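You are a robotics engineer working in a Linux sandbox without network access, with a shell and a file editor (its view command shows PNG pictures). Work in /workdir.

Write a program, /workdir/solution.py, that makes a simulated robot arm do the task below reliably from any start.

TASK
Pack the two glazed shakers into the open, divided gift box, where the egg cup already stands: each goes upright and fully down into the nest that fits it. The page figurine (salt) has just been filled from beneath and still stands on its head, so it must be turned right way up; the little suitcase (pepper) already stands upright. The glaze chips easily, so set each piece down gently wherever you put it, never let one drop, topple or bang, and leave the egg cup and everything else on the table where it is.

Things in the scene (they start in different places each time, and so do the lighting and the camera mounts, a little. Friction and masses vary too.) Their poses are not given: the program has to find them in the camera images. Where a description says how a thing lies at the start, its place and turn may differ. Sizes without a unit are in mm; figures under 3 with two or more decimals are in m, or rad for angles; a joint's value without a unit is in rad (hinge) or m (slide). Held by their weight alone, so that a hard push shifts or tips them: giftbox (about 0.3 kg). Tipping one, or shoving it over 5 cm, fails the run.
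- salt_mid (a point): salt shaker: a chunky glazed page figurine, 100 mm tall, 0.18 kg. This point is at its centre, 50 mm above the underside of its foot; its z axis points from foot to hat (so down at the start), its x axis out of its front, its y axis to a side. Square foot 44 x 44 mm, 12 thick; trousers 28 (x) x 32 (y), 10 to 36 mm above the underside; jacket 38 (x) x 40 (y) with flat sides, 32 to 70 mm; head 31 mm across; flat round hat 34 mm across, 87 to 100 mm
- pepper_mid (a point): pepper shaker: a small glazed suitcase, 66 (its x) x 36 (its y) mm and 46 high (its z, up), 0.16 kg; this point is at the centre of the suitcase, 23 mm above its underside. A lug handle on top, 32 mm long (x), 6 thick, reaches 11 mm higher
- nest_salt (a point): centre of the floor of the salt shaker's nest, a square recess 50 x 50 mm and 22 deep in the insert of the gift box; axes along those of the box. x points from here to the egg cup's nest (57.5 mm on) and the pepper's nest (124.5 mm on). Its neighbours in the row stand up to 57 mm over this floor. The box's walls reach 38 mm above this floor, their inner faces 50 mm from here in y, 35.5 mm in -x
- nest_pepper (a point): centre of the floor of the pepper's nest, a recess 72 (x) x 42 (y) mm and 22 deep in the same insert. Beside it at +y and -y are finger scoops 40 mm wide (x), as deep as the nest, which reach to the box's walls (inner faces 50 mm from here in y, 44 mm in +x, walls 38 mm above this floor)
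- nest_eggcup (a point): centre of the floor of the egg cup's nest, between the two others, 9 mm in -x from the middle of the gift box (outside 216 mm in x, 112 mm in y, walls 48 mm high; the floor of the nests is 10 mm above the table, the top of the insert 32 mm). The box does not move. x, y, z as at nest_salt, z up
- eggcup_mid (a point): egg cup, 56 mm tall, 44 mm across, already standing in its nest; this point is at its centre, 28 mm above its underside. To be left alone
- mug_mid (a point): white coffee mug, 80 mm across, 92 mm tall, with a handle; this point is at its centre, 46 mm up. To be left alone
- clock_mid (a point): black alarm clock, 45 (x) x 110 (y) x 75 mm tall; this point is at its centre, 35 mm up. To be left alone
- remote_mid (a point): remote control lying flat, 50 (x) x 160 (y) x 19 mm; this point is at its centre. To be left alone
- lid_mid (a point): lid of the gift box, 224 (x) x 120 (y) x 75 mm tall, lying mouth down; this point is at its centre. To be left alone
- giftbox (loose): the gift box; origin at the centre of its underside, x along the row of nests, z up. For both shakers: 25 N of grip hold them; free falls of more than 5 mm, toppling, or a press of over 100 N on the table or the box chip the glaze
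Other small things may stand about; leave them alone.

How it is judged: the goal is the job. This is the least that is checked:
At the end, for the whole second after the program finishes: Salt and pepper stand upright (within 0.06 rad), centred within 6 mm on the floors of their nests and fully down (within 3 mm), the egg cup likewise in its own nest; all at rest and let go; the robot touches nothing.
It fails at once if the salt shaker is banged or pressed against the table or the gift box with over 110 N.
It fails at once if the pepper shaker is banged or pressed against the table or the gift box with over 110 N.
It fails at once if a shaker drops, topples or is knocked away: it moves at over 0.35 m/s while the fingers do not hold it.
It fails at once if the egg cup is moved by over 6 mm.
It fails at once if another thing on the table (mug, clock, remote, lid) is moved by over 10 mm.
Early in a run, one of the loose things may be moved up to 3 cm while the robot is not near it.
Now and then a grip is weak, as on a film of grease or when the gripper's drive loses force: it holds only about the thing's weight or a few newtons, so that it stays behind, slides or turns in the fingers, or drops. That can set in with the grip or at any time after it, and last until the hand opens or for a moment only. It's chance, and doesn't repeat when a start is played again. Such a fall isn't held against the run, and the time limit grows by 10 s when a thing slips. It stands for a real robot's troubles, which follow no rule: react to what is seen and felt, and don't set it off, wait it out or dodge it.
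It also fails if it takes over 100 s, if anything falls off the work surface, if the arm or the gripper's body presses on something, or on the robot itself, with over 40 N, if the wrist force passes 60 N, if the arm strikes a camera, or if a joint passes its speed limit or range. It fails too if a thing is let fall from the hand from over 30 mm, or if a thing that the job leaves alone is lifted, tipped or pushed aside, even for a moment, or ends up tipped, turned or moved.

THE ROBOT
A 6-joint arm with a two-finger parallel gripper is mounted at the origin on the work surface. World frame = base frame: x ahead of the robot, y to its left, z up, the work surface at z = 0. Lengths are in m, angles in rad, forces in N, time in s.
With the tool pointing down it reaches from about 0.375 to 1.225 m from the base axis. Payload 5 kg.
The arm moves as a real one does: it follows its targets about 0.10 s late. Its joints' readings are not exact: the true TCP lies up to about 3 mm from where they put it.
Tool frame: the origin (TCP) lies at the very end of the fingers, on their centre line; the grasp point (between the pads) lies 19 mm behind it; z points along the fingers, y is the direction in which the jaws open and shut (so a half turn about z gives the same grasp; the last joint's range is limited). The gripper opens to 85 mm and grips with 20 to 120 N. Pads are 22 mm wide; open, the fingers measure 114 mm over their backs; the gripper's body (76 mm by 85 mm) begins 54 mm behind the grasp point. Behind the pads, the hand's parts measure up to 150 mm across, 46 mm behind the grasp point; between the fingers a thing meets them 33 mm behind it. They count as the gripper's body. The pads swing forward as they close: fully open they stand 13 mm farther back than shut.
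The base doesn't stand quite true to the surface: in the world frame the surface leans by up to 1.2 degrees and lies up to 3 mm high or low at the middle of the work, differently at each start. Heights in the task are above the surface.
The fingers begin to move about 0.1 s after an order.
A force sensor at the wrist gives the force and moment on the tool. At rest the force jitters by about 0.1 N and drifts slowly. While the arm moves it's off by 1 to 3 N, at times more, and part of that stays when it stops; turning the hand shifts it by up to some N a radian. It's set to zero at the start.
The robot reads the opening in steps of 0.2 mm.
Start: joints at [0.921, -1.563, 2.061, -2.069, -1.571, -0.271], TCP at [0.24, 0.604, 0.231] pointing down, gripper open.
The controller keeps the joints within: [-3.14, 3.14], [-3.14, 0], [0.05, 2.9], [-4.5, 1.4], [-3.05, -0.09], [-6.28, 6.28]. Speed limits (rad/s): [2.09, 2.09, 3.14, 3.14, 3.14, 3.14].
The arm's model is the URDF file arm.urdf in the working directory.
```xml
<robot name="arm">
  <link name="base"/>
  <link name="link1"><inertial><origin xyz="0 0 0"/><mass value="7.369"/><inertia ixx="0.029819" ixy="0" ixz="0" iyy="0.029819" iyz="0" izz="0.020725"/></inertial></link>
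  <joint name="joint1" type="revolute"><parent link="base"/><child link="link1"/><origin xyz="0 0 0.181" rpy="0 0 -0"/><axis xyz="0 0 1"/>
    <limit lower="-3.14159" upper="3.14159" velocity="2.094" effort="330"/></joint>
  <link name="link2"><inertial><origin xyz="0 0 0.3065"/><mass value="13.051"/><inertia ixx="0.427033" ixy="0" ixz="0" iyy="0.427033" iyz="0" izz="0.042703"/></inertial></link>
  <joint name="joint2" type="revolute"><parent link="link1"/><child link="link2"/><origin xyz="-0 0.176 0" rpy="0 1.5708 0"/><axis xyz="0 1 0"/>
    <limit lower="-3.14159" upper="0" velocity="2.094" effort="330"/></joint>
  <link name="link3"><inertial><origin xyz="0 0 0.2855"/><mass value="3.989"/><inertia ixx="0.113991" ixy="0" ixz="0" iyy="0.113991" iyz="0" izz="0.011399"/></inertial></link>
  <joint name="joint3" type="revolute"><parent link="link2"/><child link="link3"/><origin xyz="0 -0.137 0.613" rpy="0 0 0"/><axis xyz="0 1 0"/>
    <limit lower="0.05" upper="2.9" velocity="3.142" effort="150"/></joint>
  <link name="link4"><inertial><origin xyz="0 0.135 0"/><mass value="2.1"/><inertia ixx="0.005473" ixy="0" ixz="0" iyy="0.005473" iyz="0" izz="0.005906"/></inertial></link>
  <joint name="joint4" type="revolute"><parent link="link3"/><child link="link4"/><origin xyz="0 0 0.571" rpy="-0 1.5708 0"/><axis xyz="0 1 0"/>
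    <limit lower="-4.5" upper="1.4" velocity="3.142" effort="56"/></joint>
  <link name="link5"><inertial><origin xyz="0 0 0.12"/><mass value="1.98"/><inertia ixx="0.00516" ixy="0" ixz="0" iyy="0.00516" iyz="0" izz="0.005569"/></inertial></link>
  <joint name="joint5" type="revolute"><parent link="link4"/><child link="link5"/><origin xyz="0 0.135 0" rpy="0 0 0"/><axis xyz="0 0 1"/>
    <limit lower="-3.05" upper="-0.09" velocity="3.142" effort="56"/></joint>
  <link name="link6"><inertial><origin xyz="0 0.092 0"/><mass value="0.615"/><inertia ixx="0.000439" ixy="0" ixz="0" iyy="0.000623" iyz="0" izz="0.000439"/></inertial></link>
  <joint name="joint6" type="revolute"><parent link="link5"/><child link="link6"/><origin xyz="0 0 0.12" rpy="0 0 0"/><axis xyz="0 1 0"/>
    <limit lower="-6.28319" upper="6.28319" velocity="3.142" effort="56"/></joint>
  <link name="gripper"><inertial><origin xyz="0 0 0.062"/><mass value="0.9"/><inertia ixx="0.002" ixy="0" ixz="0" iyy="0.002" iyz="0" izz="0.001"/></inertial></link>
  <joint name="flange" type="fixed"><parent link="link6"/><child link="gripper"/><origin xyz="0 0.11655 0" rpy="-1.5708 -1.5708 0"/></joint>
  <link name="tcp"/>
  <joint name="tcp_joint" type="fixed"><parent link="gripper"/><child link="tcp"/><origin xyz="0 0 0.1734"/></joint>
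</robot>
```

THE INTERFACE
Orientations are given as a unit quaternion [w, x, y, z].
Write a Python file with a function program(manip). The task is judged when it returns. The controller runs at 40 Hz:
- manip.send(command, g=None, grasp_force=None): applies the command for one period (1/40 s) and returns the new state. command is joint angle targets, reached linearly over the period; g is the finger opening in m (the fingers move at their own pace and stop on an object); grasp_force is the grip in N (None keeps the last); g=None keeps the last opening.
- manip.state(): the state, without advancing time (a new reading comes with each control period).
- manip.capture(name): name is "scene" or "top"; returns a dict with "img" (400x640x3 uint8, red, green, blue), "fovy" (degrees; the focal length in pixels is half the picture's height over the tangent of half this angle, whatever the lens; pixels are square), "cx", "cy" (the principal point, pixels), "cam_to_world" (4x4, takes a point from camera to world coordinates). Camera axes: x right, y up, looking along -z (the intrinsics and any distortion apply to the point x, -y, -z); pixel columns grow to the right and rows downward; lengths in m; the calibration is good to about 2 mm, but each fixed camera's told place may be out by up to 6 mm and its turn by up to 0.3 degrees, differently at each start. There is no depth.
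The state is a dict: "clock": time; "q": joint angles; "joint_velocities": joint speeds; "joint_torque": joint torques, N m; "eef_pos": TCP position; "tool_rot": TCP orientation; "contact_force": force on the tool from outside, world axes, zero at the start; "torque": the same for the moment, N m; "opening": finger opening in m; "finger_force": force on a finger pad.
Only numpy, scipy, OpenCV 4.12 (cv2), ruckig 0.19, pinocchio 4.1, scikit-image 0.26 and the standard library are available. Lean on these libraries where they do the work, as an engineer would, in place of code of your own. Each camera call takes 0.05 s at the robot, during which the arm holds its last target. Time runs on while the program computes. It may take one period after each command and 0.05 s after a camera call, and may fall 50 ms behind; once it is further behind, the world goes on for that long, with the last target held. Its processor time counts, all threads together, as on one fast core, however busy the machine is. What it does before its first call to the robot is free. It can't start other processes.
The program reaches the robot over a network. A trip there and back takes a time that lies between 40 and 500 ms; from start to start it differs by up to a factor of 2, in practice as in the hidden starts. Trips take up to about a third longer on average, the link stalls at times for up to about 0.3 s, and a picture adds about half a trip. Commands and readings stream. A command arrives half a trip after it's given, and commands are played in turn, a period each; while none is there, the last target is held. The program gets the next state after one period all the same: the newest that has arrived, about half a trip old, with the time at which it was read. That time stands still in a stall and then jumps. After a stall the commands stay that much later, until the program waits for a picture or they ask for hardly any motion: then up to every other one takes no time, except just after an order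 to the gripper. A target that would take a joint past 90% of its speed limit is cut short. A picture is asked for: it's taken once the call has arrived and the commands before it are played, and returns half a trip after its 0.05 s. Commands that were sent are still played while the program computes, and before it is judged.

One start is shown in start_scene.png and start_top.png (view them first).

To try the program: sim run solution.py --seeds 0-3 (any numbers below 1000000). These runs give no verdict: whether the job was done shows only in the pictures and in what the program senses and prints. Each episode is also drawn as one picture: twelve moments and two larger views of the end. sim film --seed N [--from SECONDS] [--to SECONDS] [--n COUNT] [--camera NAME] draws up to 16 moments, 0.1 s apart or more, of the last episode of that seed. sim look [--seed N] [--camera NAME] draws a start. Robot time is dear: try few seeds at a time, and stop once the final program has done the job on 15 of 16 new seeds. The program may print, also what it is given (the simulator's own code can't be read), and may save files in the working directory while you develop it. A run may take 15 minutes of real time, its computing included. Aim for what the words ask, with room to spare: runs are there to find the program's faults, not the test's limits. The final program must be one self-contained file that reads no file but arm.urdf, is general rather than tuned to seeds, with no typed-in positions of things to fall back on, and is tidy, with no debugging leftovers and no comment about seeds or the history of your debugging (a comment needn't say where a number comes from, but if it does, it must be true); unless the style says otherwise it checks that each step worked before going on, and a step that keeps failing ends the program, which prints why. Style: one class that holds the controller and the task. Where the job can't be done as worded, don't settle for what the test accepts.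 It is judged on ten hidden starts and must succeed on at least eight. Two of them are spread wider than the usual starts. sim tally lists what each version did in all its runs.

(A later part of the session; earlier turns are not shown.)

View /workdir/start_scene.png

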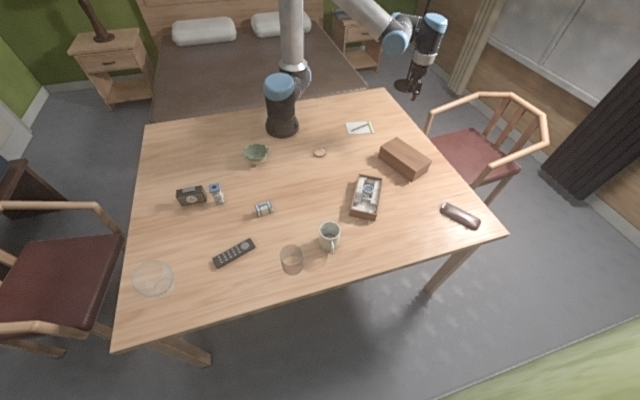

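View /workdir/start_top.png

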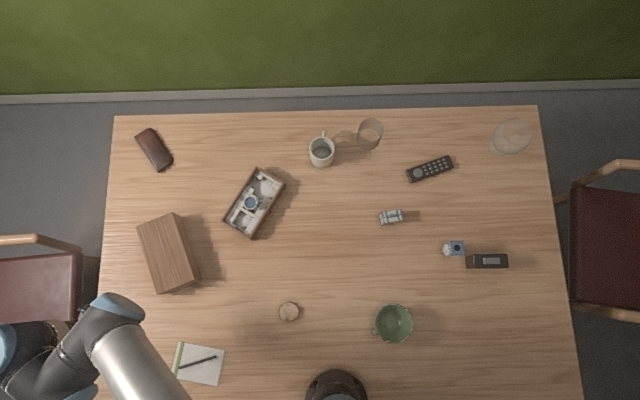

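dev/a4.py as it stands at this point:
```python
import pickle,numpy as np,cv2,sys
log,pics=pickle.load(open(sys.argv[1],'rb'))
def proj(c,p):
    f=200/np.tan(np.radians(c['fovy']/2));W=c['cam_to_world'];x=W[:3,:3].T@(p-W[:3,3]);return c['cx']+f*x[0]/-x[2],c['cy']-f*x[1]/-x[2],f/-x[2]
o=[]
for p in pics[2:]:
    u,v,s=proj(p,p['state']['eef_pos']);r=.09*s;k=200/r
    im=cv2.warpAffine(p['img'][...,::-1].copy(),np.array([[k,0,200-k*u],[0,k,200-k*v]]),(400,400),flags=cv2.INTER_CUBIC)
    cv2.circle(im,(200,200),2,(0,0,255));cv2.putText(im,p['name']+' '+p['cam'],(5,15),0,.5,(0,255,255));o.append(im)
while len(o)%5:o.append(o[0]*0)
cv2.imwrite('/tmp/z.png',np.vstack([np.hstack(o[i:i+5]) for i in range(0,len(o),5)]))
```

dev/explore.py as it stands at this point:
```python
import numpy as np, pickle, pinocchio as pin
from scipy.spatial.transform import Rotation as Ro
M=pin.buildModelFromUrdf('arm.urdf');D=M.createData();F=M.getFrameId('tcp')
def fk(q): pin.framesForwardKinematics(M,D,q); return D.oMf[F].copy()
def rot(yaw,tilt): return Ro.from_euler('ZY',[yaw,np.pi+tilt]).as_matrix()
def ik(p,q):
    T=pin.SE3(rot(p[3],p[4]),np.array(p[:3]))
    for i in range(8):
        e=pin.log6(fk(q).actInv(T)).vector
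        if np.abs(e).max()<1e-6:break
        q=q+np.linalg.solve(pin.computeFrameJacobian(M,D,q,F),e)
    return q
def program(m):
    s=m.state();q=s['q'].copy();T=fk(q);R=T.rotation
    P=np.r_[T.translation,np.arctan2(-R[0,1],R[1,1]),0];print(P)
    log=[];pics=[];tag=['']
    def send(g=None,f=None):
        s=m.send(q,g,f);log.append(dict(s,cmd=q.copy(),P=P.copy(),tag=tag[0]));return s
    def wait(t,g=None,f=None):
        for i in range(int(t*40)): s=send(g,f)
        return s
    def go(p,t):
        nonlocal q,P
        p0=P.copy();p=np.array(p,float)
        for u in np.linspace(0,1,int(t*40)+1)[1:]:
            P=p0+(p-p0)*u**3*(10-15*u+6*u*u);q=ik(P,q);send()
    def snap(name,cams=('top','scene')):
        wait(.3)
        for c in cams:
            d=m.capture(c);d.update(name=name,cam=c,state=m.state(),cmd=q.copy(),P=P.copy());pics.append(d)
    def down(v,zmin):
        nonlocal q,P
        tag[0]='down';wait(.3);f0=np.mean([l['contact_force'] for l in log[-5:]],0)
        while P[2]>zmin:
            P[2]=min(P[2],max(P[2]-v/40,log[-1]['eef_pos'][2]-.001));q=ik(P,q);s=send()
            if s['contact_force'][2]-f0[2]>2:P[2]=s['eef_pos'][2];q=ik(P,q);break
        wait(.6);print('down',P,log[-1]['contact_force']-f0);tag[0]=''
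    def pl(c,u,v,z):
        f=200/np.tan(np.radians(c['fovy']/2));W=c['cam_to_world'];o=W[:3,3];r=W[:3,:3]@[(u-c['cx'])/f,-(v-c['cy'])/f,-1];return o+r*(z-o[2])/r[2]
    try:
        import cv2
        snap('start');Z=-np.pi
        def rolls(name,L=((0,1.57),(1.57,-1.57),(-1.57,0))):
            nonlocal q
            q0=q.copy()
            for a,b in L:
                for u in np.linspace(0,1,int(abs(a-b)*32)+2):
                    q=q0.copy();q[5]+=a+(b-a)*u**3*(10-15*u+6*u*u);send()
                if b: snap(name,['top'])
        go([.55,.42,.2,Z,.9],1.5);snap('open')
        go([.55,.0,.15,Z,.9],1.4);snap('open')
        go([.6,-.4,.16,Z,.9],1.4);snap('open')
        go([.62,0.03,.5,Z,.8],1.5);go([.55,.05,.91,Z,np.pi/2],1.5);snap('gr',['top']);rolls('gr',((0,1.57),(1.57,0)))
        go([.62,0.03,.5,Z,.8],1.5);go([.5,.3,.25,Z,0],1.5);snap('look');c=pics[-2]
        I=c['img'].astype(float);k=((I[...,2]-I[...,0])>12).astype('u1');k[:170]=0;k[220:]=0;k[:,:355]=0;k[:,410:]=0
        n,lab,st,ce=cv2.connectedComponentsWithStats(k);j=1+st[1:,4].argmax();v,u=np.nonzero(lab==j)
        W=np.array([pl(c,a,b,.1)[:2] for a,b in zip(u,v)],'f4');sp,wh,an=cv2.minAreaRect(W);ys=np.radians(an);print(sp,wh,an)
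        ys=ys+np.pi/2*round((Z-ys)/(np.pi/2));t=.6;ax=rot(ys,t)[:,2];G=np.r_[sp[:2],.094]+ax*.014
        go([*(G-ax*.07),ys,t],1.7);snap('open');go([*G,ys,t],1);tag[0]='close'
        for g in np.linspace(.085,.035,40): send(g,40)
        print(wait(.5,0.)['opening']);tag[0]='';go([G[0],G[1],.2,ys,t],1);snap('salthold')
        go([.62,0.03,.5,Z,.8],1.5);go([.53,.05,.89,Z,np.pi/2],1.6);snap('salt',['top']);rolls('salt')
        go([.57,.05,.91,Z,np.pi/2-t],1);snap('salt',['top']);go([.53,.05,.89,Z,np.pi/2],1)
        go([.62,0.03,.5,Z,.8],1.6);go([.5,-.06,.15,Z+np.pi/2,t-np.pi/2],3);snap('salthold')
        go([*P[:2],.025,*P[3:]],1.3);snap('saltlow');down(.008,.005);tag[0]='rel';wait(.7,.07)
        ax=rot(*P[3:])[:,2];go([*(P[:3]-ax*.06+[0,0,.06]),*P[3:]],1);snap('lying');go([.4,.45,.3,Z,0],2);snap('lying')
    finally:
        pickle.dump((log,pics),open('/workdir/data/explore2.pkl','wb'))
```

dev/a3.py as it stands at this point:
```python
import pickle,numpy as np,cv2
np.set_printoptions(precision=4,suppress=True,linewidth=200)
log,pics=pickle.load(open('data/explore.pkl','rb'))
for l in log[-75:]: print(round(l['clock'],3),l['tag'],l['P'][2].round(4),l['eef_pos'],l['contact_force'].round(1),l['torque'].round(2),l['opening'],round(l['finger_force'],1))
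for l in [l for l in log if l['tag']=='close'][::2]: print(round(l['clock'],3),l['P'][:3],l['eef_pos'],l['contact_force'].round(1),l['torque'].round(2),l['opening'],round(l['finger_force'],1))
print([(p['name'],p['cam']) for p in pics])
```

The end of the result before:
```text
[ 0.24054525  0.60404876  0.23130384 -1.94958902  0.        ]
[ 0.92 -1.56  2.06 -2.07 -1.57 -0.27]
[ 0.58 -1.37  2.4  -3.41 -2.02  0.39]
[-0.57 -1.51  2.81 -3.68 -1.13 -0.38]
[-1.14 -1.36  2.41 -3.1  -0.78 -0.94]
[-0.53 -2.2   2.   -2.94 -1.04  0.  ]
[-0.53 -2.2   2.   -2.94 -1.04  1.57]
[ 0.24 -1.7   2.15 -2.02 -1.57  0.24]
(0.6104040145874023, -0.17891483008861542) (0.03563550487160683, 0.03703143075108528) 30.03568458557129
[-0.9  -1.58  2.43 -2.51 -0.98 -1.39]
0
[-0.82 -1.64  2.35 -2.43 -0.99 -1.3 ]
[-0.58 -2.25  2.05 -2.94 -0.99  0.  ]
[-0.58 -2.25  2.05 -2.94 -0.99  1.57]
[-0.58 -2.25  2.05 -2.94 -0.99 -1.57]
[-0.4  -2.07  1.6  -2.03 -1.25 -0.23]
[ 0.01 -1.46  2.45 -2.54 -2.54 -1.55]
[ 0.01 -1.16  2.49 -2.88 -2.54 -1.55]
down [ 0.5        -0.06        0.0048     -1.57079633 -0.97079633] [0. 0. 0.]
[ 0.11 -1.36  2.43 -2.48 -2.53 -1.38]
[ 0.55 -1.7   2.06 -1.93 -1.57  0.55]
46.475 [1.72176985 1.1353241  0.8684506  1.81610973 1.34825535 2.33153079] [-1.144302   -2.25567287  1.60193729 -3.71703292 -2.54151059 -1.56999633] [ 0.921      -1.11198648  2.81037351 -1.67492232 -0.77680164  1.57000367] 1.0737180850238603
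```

```bash
cd /workdir; sed -i 's/go(\[.57,.05,.91,Z,np.pi\/2-t\]/go([.58,.05,.82,Z,np.pi\/2-t]/; s/go(\[.55,.0,.15,Z,.9\]/go([.62,.0,.17,Z,.9]/' dev/explore.py; sim run dev/explore.py --seeds 0; python3 dev/a4.py data/explore2.pkl
```

View /tmp/z.png

```text
seed 0: ran (53.53 s, 0.12 s of it while the program computed)
  peaks (forces smoothed over 0.04 s; joint_speed as a share of its limit): {'wrist_N': 11.12, 'joint_speed': 0.74}
  printed:
    [ 0.24038634  0.60393093  0.23133957 -1.94958212  0.        ]
    (0.6196765303611755, -0.1664646565914154) (0.03471648320555687, 0.03705458343029022) 29.697437286376953
    0.04365
    down [ 0.5        -0.06        0.01405315 -1.57079633 -0.97079633] [0.31509392 0.01471819 1.96243137]
seed 0 drawn, picture: /workdir/pics/film_4_0.png
1 run
```

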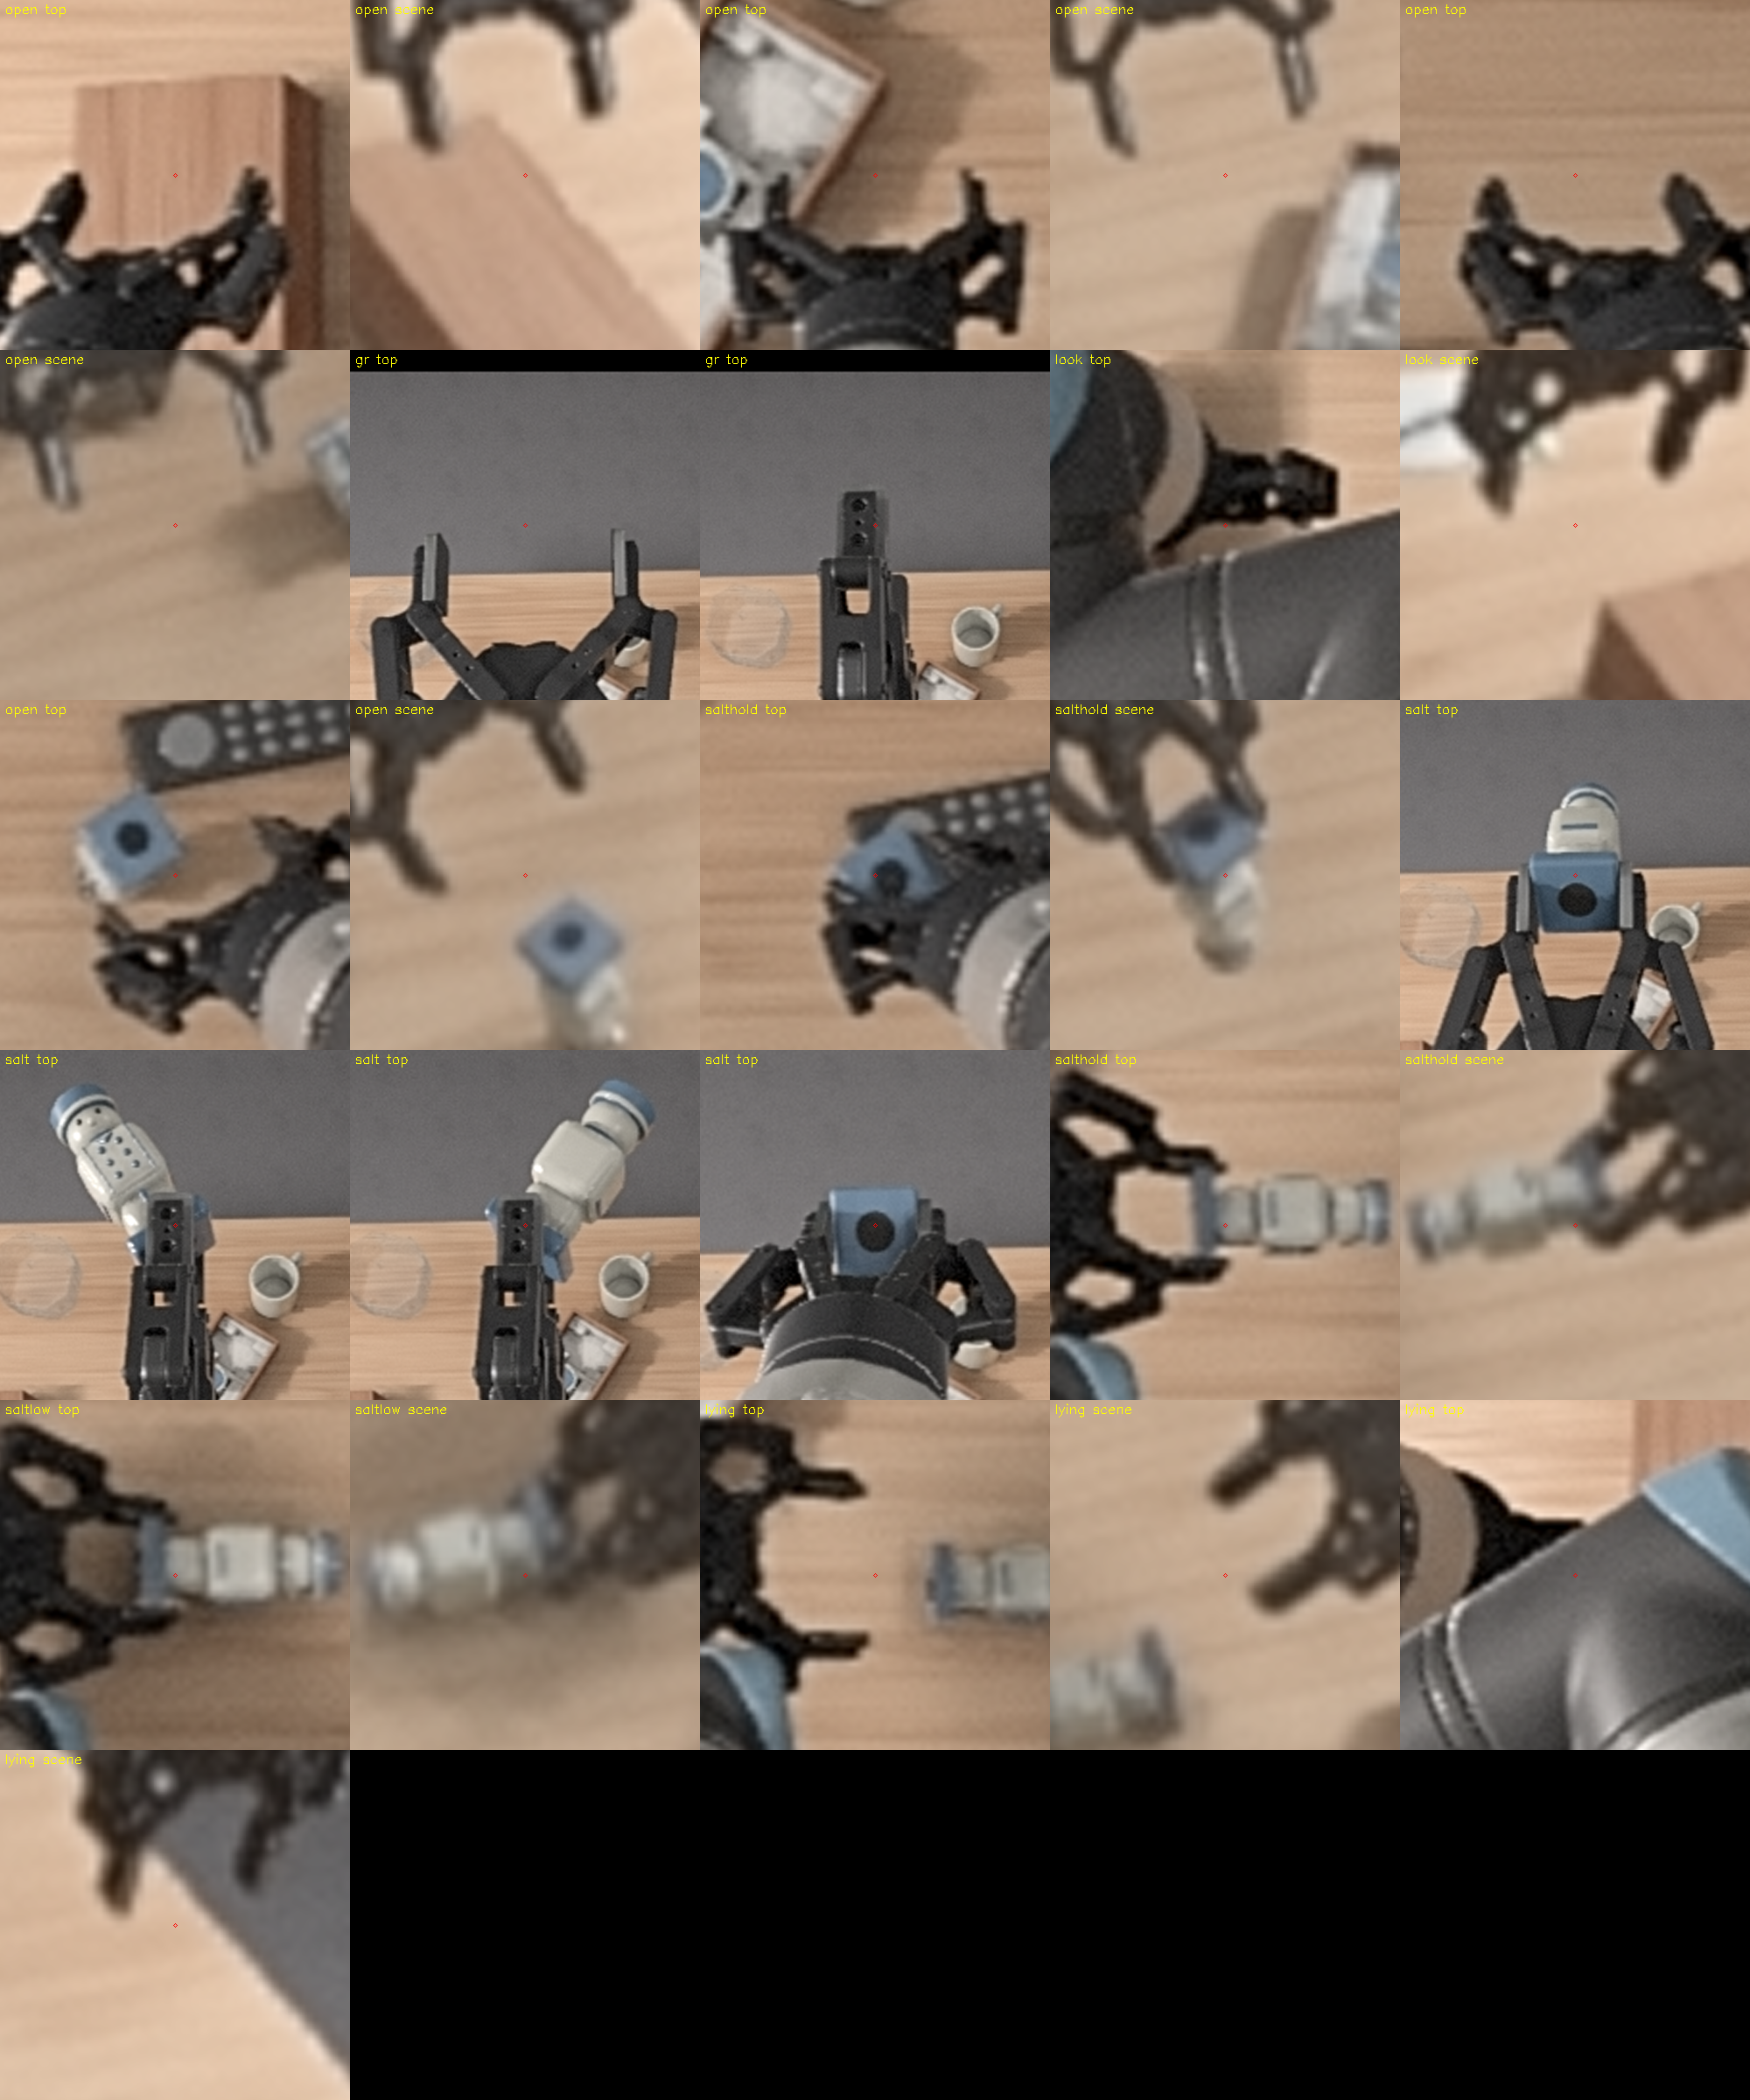

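```bash
cd /workdir; cat > dev/vis.py <<'E'
from functools import lru_cache
from itertools import product
from types import SimpleNamespace as Record

import cv2
import numpy as np
from scipy.optimize import least_squares
from scipy.spatial import ConvexHull
from scipy.spatial.transform import Rotation

MM = 1e-3
PI = np.pi

# Colours as (brightness, warmth), both relative to the table; see `features`.
WOOD, CREAM, WHITE = (1.0, 0.0), (1.05, 0.24), (1.1, 0.3)
BLUE, BROWN, BLACK = (0.78, 0.5), (0.6, -0.04), (0.25, 0.04)
BLUR = {"top": (0.45, 1.3), "scene": (0.7, 1.4)}   # of the two channels, pixels
NOISE = (0.05, 0.025)


def pose(xyz=(0, 0, 0), yaw=0.0, pitch=0.0, spin=0.0):
    """Homogeneous transform from a position and Z-Y-Z angles."""
    T = np.eye(4)
    T[:3, :3] = Rotation.from_euler("ZYZ", [yaw, pitch, spin]).as_matrix()
    T[:3, 3] = xyz
    return T


def apply(T, points):
    return points @ T[:3, :3].T + T[:3, 3]


def nudged(T, twist):
    """T shifted by twist[:3] and turned about its own origin by twist[3:] (world axes)."""
    T = T.copy()
    T[:3, :3] = Rotation.from_rotvec(twist[3:]).as_matrix() @ T[:3, :3]
    T[:3, 3] += twist[:3]
    return T


def convex(points_mm, colour):
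    hull = ConvexHull(np.array(points_mm, float) * MM)
    planes = np.unique(hull.equations.round(6), axis=0)
    return Record(corners=hull.points[hull.vertices], planes=planes, colour=colour)


def block(xs, ys, zs, colour):
    return convex(list(product(xs, ys, zs)), colour)


def drum(rings, colour, x=0.0, sides=12):
    """Solid of revolution about a vertical axis, from (radius, height) rings."""
    angles = (np.arange(sides) + 0.5) * 2 * PI / sides
    return convex([(x + 1.02 * r * np.cos(a), 1.02 * r * np.sin(a), z)
                   for r, z in rings for a in angles], colour)


def both(half):
    return -half, half


def salt_shape():
    jacket = [(x, y, z) for half, zs in ((19.5, (-14, 16)), (16, (-18, 20)))
              for x, y, z in product(both(half), both(half), zs)]
    return [block(both(22), both(22), (-50, -38), BLUE), drum([(9, -50.3), (9, -49)], BLACK, sides=8),
            block(both(14.5), both(14.5), (-38, -18), CREAM), convex(jacket, CREAM),
            drum([(12, 20), (15.5, 28), (15.5, 41)], CREAM, sides=8), drum([(17, 41), (17, 50)], BLUE, sides=8)]


def pepper_shape():
    parts = [block(both(32.7), both(17.7), both(22.7), CREAM), block(both(16), both(3), (23, 34), BLUE),
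             block(both(32.9), both(1), both(22.9), BLUE)]
    for s in (-1, 1):
        parts.append(block((s * 15, s * 21), both(18), both(23), BLUE))
        parts += [block((s * 27, s * 33), both(18), (t * 16, t * 23), BLUE) for t in (-1, 1)]
    return parts


def box_shape():
    parts = [block(both(102), both(50), (0, 10), WHITE),
             drum([(14, 30), (22, 52), (22, 66)], WHITE, x=-9), drum([(16.5, 65), (16.5, 66.3)], BLUE, x=-9)]
    parts += [block(xs, both(50), (10, 32), WHITE) for xs in ((-102, -91.5), (-41.5, -34), (16, 22), (94, 102))]
    for s in (-1, 1):
        parts += [block(both(108), (s * 50, s * 56), (0, 48), BROWN), block((s * 102, s * 108), both(50), (0, 48), BROWN)]
        parts += [block(xs, (s * y, s * 50), (10, 32), WHITE)
                  for xs, y in (((-91.5, -41.5), 25), ((-34, 16), 25), ((22, 38), 21), ((78, 94), 21))]
    return parts


@lru_cache(maxsize=None)
def hand_shape(opening_mm):
    """The gripper's body and four-bar fingers in the tool frame."""
    root, crank = np.array([13.2, -101.7]), np.array([30.6, -107.7])
    y = opening_mm / 2 + 7.5
    knuckle = np.array([y, root[1] + np.sqrt(57.5 ** 2 - (y - root[0]) ** 2)])
    heel = knuckle + [18, -6.5]
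    span = np.linalg.norm(heel - crank)
    angle = np.arctan2(*(heel - crank)[::-1]) - np.arccos((span ** 2 + 31.8 ** 2 - 48 ** 2) / (2 * span * 31.8))
    elbow = crank + 31.8 * np.array([np.cos(angle), np.sin(angle)])

    def bar(a, b, thick, half_width):
        along = (b - a) / np.linalg.norm(b - a) * thick / 2
        across = along[::-1] * [1, -1]
        outline = [end + k * along * out + t * across * w for end, out in ((a, -1), (b, 1))
                   for k, w in ((0.3, 1), (1, 0.4)) for t in (-1, 1)]
        return [(x, *p) for p in outline for x in both(half_width)]

    finger = [bar(root, knuckle, 12, 19.5), bar(elbow, heel, 11, 19.5), bar(crank, elbow, 14, 10),
              bar(knuckle, heel, 11, 13.5),
              list(product(both(11), (y - 7.5, y), knuckle[1] + np.array([7, 44.5]))),
              list(product(both(7.5), (y - 3, y + 5.5), knuckle[1] + np.array([0, 38])))]
    parts = [convex(np.array(p) * [1, s, 1], BLACK) for p in finger for s in (-1, 1)]
    palm = [(x, y, z) for hx, hy, z in ((30, 42, -125), (30, 38, -104), (22, 19, -88))
            for x, y in product(both(hx), both(hy))]
    return parts + [convex(palm, BLACK), drum([(37.5, -175), (37.5, -125)], BLACK)]


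def project(view, points):
    """Pixel coordinates and depths of points."""
    p = (points - view.T[:3, 3]) @ view.T[:3, :3]
    depth = -p[..., 2]
    return view.centre + view.f * p[..., :2] * [1, -1] / depth[..., None], depth


def rays(view, u, v):
    """Directions through pixels, scaled to unit depth."""
    d = np.stack([(u - view.centre[0]) / view.f, (view.centre[1] - v) / view.f, -np.ones_like(u)], -1)
    return d @ view.T[:3, :3].T


def at_height(view, pixel, z):
    d = rays(view, *np.asarray(pixel, float))
    return view.T[:3, 3] + d * (z - view.T[2, 3]) / d[2]


def window(view, parts, T, margin):
    """Image rectangle (u0, v0, u1, v1) around a body."""
    uv = project(view, apply(T, np.vstack([p.corners for p in parts])))[0]
    size = view.img.shape[1::-1]
    lo = np.clip(np.floor(uv.min(0) - margin), 0, np.subtract(size, 2))
    return (*lo.astype(int), *np.clip(np.ceil(uv.max(0) + margin + 1), lo + 2, size).astype(int))


def crop(image, roi):
    return image[roi[1]:roi[3], roi[0]:roi[2]]


def render(view, roi, bodies, fine):
    """Ray-cast (parts, pose) bodies with fine x fine samples a pixel.

    Gives each sample's face number (0 is the background) and inverse depth, each face's
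    expected colour, and the number of the last face of the first body."""
    u, v = [(np.arange((roi[k + 2] - roi[k]) * fine) + 0.5) / fine - 0.5 + roi[k] for k in (0, 1)]
    d = rays(view, *np.meshgrid(u, v)).astype(np.float32)
    face, near = np.zeros(d.shape[:2], int), np.zeros(d.shape[:2], np.float32)
    colours, counts = [np.array([WOOD])], []
    for parts, T in bodies:
        eye = (view.T[:3, 3] - T[:3, 3]) @ T[:3, :3]
        for part in parts:
            uv = (project(view, apply(T, part.corners))[0] - roi[:2] + 0.5) * fine
            lo, hi = np.maximum(uv.min(0), 0).astype(int), np.maximum(uv.max(0) + 1, 0).astype(int)
            cut = np.s_[lo[1]:hi[1], lo[0]:hi[0]]
            if not face[cut].size:
                continue
            normals = part.planes[:, :3] @ T[:3, :3].T
            gap = part.planes[:, :3] @ eye + part.planes[:, 3]
            front = gap > 0
            inverse = (normals / -gap[:, None]).astype(np.float32) @ d[cut].reshape(-1, 3).T
            entering = inverse[front]
            entry = entering.min(0).reshape(face[cut].shape)
            hit = (entry > inverse[~front].max(0).reshape(entry.shape)) & (entry > near[cut])
            face[cut][hit] = sum(map(len, colours)) + entering[:, hit.ravel()].argmin(0)
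            near[cut][hit] = entry[hit]
            colours.append(np.outer(0.8 + 0.2 * normals[front, 2], part.colour))
        counts.append(sum(map(len, colours)) - 1)
    return face, near, np.vstack(colours), counts[0]


def blur(image, sigma):
    image = np.ascontiguousarray(image, np.float32)
    return cv2.GaussianBlur(image, (0, 0), sigma, borderType=cv2.BORDER_REPLICATE).reshape(image.shape)


def shrink(image, fine):
    return cv2.resize(np.asarray(image, np.float32), None, fx=1 / fine, fy=1 / fine, interpolation=cv2.INTER_AREA)


def features(rgb, wood):
    """Brightness relative to the table, and blueness, which is zero on wood, lit or shaded."""
    rgb = rgb.astype(np.float32) / np.float32(wood)
    return np.dstack([rgb @ np.float32([0.33, 0.58, 0.09]), rgb[..., 2] - rgb[..., 0]])


def normal_equations(view, parts, T, others, fine=3):
    """Gauss-Newton terms for a twist of the body, from one picture.

    The faces' colours and the background are estimated along the way, so that light and
    shadow do not pull on the pose."""
    roi = window(view, parts, T, 5)
    face, near, colours, last = render(view, roi, [(parts, T)] + others, fine)
    seen, usable = crop(view.img, roi), crop(view.free, roi)
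    h, w = usable.shape
    own = (face > 0) & (face <= last)
    present = np.bincount(face.ravel(), minlength=len(colours)) > 0
    present[0] = True
    face, colours = (np.cumsum(present) - 1)[face], colours[present]
    n = len(colours)
    if not own.any():
        return np.zeros((6, 6)), np.zeros(6)
    pixel = (np.arange(h * fine) // fine)[:, None] * w + np.arange(w * fine) // fine
    cover = np.bincount((pixel * n + face).ravel(), minlength=h * w * n).reshape(h, w, n) / np.float32(fine ** 2)

    edges = []
    for axis, (dr, dc) in enumerate(((0, 1), (1, 0))):
        r, c = np.nonzero(face[dr:, dc:] != face[:h * fine - dr, :w * fine - dc])
        second = near[r + dr, c + dc] > near[r, c]
        keep = own[r + dr * second, c + dc * second]
        r, c, second = r[keep], c[keep], second[keep]
        rr, cc = r + dr * second, c + dc * second
        d = rays(view, (cc + 0.5) / fine - 0.5 + roi[0], (rr + 0.5) / fine - 0.5 + roi[1])
        lever = view.T[:3, 3] + d / near[rr, cc, None] - T[:3, 3]
        side, back = view.T[:3, axis], view.T[:3, 2]
        flow = (1 - 2 * axis) * view.f * near[rr, cc, None] * (side + np.outer(d @ side, back))
        edges.append((face[r, c], face[r + dr, c + dc], pixel[rr, cc], np.hstack([flow, np.cross(lever, flow)])))
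    before, after, where, flow = map(np.concatenate, zip(*edges))

    H, g = np.zeros((6, 6)), np.zeros(6)
    for k, sigma in enumerate(BLUR[view.name]):
        mix = blur(cover, sigma)
        pure = (mix[..., 0] > 0.97) * usable
        ground = sum(t * blur(seen[..., k] * pure, s) for s, t in ((1.2, 1), (4, 0.02))) + 1e-5 * WOOD[k]
        ground /= sum(t * blur(pure, s) for s, t in ((1.2, 1), (4, 0.02))) + 1e-5
        A, y = mix.reshape(-1, n)[:, 1:], (seen[..., k] - mix[..., 0] * ground).ravel()
        weight = usable.ravel().astype(np.float32)
        for _ in range(2):
            AW = A.T * weight
            solver = np.linalg.inv(AW @ A + 0.15 * np.eye(n - 1))
            colour = solver @ (AW @ y + 0.15 * colours[1:, k])
            error = y - A @ colour
            weight = (usable.ravel() / (1 + (error / (2 * NOISE[k])) ** 2)).astype(np.float32)
        value = [np.where(f > 0, colour[f - 1], ground.ravel()[where]) for f in (before, after)]
        J = np.zeros((h * w, 6))
        np.add.at(J, where, flow * ((value[0] - value[1]) / fine)[:, None])
        J = blur(J.reshape(h, w, 6), sigma).reshape(-1, 6)
        JW, coupling = J.T * weight, AW @ J
        H += (JW @ J - 0.5 * coupling.T @ solver @ coupling) / NOISE[k] ** 2
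        g += JW @ error / NOISE[k] ** 2
        if DEBUG is not None: DEBUG.append((seen[...,k],seen[...,k]-error.reshape(h,w),(error**2*weight).sum()/NOISE[k]**2,colour,cover.sum((0,1))[1:],colours[1:]))
    return H, g

DEBUG=None

def refine(views, parts, T, freedom, others=(), rounds=8):
    """Fit a body's pose to the pictures. The rows of `freedom` are the twists it may make,
    each as large as its uncertainty."""
    freedom, x = np.asarray(freedom), np.zeros(len(freedom))
    for _ in range(rounds):
        terms = [normal_equations(v, parts, nudged(T, x @ freedom), list(others)) for v in views]
        H, g = (0.1 * sum(t) for t in zip(*terms))
        step = np.linalg.solve(freedom @ H @ freedom.T + np.eye(len(x)), freedom @ g - x)
        x += step
        if np.abs(step @ freedom * [1, 1, 1, 0.04, 0.04, 0.04]).max() < 0.15 * MM:
            break
    return nudged(T, x @ freedom)


def match(view, parts, T, reach, others=()):
    """Slide a drawing of the body over the picture by up to `reach` pixels.

    Gives the best shift, its misfit (0 is perfect, 1 no better than bare table) and the
    share of the body that can be seen."""
    roi = window(view, parts, T, 3)
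    face, _, colours, last = render(view, roi, [(parts, T), *others], 2)
    drawing = shrink(colours[face], 2)
    drawing = np.dstack([blur(drawing[..., k], s) for k, s in enumerate(BLUR[view.name])])
    own = shrink((face > 0) & (face <= last), 2)
    weight = np.minimum(1, 4 * blur(own, 1.2)) * crop(view.free, roi)
    scale = np.float32([0.4, 1])
    drawing = (drawing - np.float32(WOOD)) * scale
    wide = cv2.copyMakeBorder(view.img, *[reach] * 4, cv2.BORDER_REPLICATE)
    seen = (crop(wide, np.add(roi, [0, 0, 2 * reach, 2 * reach])) - np.float32(WOOD)) * scale
    energy = (weight[..., None] * drawing ** 2).sum() + 1e-6
    misfit = (cv2.matchTemplate((seen ** 2).sum(2), weight, cv2.TM_CCORR)
              - 2 * cv2.matchTemplate(seen, drawing * weight[..., None], cv2.TM_CCORR)) / energy + 1
    best, _, where, _ = cv2.minMaxLoc(misfit)
    return np.subtract(where, reach), best, (own * crop(view.free, roi)).sum()


def shifted(view, T, shift, level=True):
    """T moved so that its image moves by `shift` pixels: at its height, or at its depth."""
    uv, depth = project(view, T[:3, 3])
    T = T.copy()
    T[:3, 3] = at_height(view, uv + shift, T[2, 3]) if level else view.T[:3, 3] + rays(view, *(uv + shift)) * depth
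    return T
E
cat > dev/util.py <<'E'
import sys;sys.path.insert(0,'/workdir/dev')
import pickle,numpy as np,cv2,time
cv2.setNumThreads(1)
import vis;from vis import *
np.set_printoptions(precision=3,suppress=True,linewidth=200)
def mk(c,wood=None):
    v=Record(name=c.get('cam',c.get('name')),T=c['cam_to_world'].copy(),f=200/np.tan(np.radians(c['fovy']/2)),centre=np.array([c['cx'],c['cy']])-.5,rgb=c['img'])
    P=np.array([(x,y,0) for x in np.linspace(.35,.85,30) for y in np.linspace(-.5,.5,40)]);uv=project(v,P)[0].round().astype(int)
    v.wood=np.median(c['img'][uv[:,1],uv[:,0]],0) if wood is None else wood
    v.img=features(c['img'],v.wood);v.free=np.ones((400,640),np.float32)
    if 'state' in c:
        s=c['state'];v.hand=np.eye(4);v.hand[:3,:3]=Rotation.from_quat(s['tool_rot'],scalar_first=True).as_matrix();v.hand[:3,3]=s['eef_pos'];v.op=round(s['opening']*1000)
    return v
def overlay(v,bodies,size=500,m=6):
    roi=window(v,*bodies[0],m);k=max(2,int(size/max(roi[2]-roi[0],roi[3]-roi[1])))
    f=render(v,roi,bodies,k)[0];im=cv2.resize(crop(v.rgb,roi)[...,::-1].copy(),None,fx=k,fy=k,interpolation=cv2.INTER_CUBIC)
    e=(f!=np.roll(f,1,0))|(f!=np.roll(f,1,1));im[e]=im[e]*.5+np.array([0,0,127])
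    o=np.zeros((size,size,3),'u1');im=im[:size,:size];o[:im.shape[0],:im.shape[1]]=im;return o
def sheet(o,n=4,fn='/tmp/z.png'):
    o=list(o)
    while len(o)%n:o.append(o[0]*0)
    cv2.imwrite(fn,np.vstack([np.hstack(o[i:i+n]) for i in range(0,len(o),n)]))
E
cat > dev/t1.py <<'E'
from util import *
_,p2=pickle.load(open('data/explore2.pkl','rb'));_,p1=pickle.load(open('data/explore.pkl','rb'))
o=[]
for c in [p for p in p2 if p['name']=='gr']+[p1[12],p1[13]]+p2[2:6]:
    v=mk(c,np.array([185,150,122.]));H=hand_shape(v.op)[:-1];T=v.hand
    sh,mis,_=match(v,H,T,14 if c['name']!='open' else 5);T=shifted(v,T,sh,False)
    t=time.time();T=refine([v],H,T,np.c_[v.T[:3,:2].T*.01,np.zeros((2,3))]);print(time.time()-t,sh,mis,(T-v.hand)[:3,3]*1000)
    o.append(overlay(v,[(H,T)],660))
sheet(o,3)
E
export OMP_NUM_THREADS=1; python3 dev/t1.py
```

View /tmp/z.png

```text
0.09756016731262207 [ 2 -5] 0.393851637840271 [ 4.573 -1.958  0.939]
0.029775619506835938 [ 6 14] 0.5288814306259155 [-13.157  -5.416  -2.791]
0.058014631271362305 [ 0 -9] 0.515516459941864 [ 8.341 -0.296  1.739]
0.05785775184631348 [ 3 14] 0.44906097650527954 [-13.162  -2.549  -2.769]
0.014984607696533203 [ 2 -2] 0.4514516592025757 [ 5.409 -5.666  1.083]
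0.08250689506530762 [ 0 -2] 0.8669254779815674 [-5.562  5.955  5.619]
0.03660774230957031 [ 1 -3] 0.4696357250213623 [ 8.333 -2.131  1.723]
0.023585796356201172 [ 0 -1] 0.5162116289138794 [-3.433  0.611  2.68 ]
```

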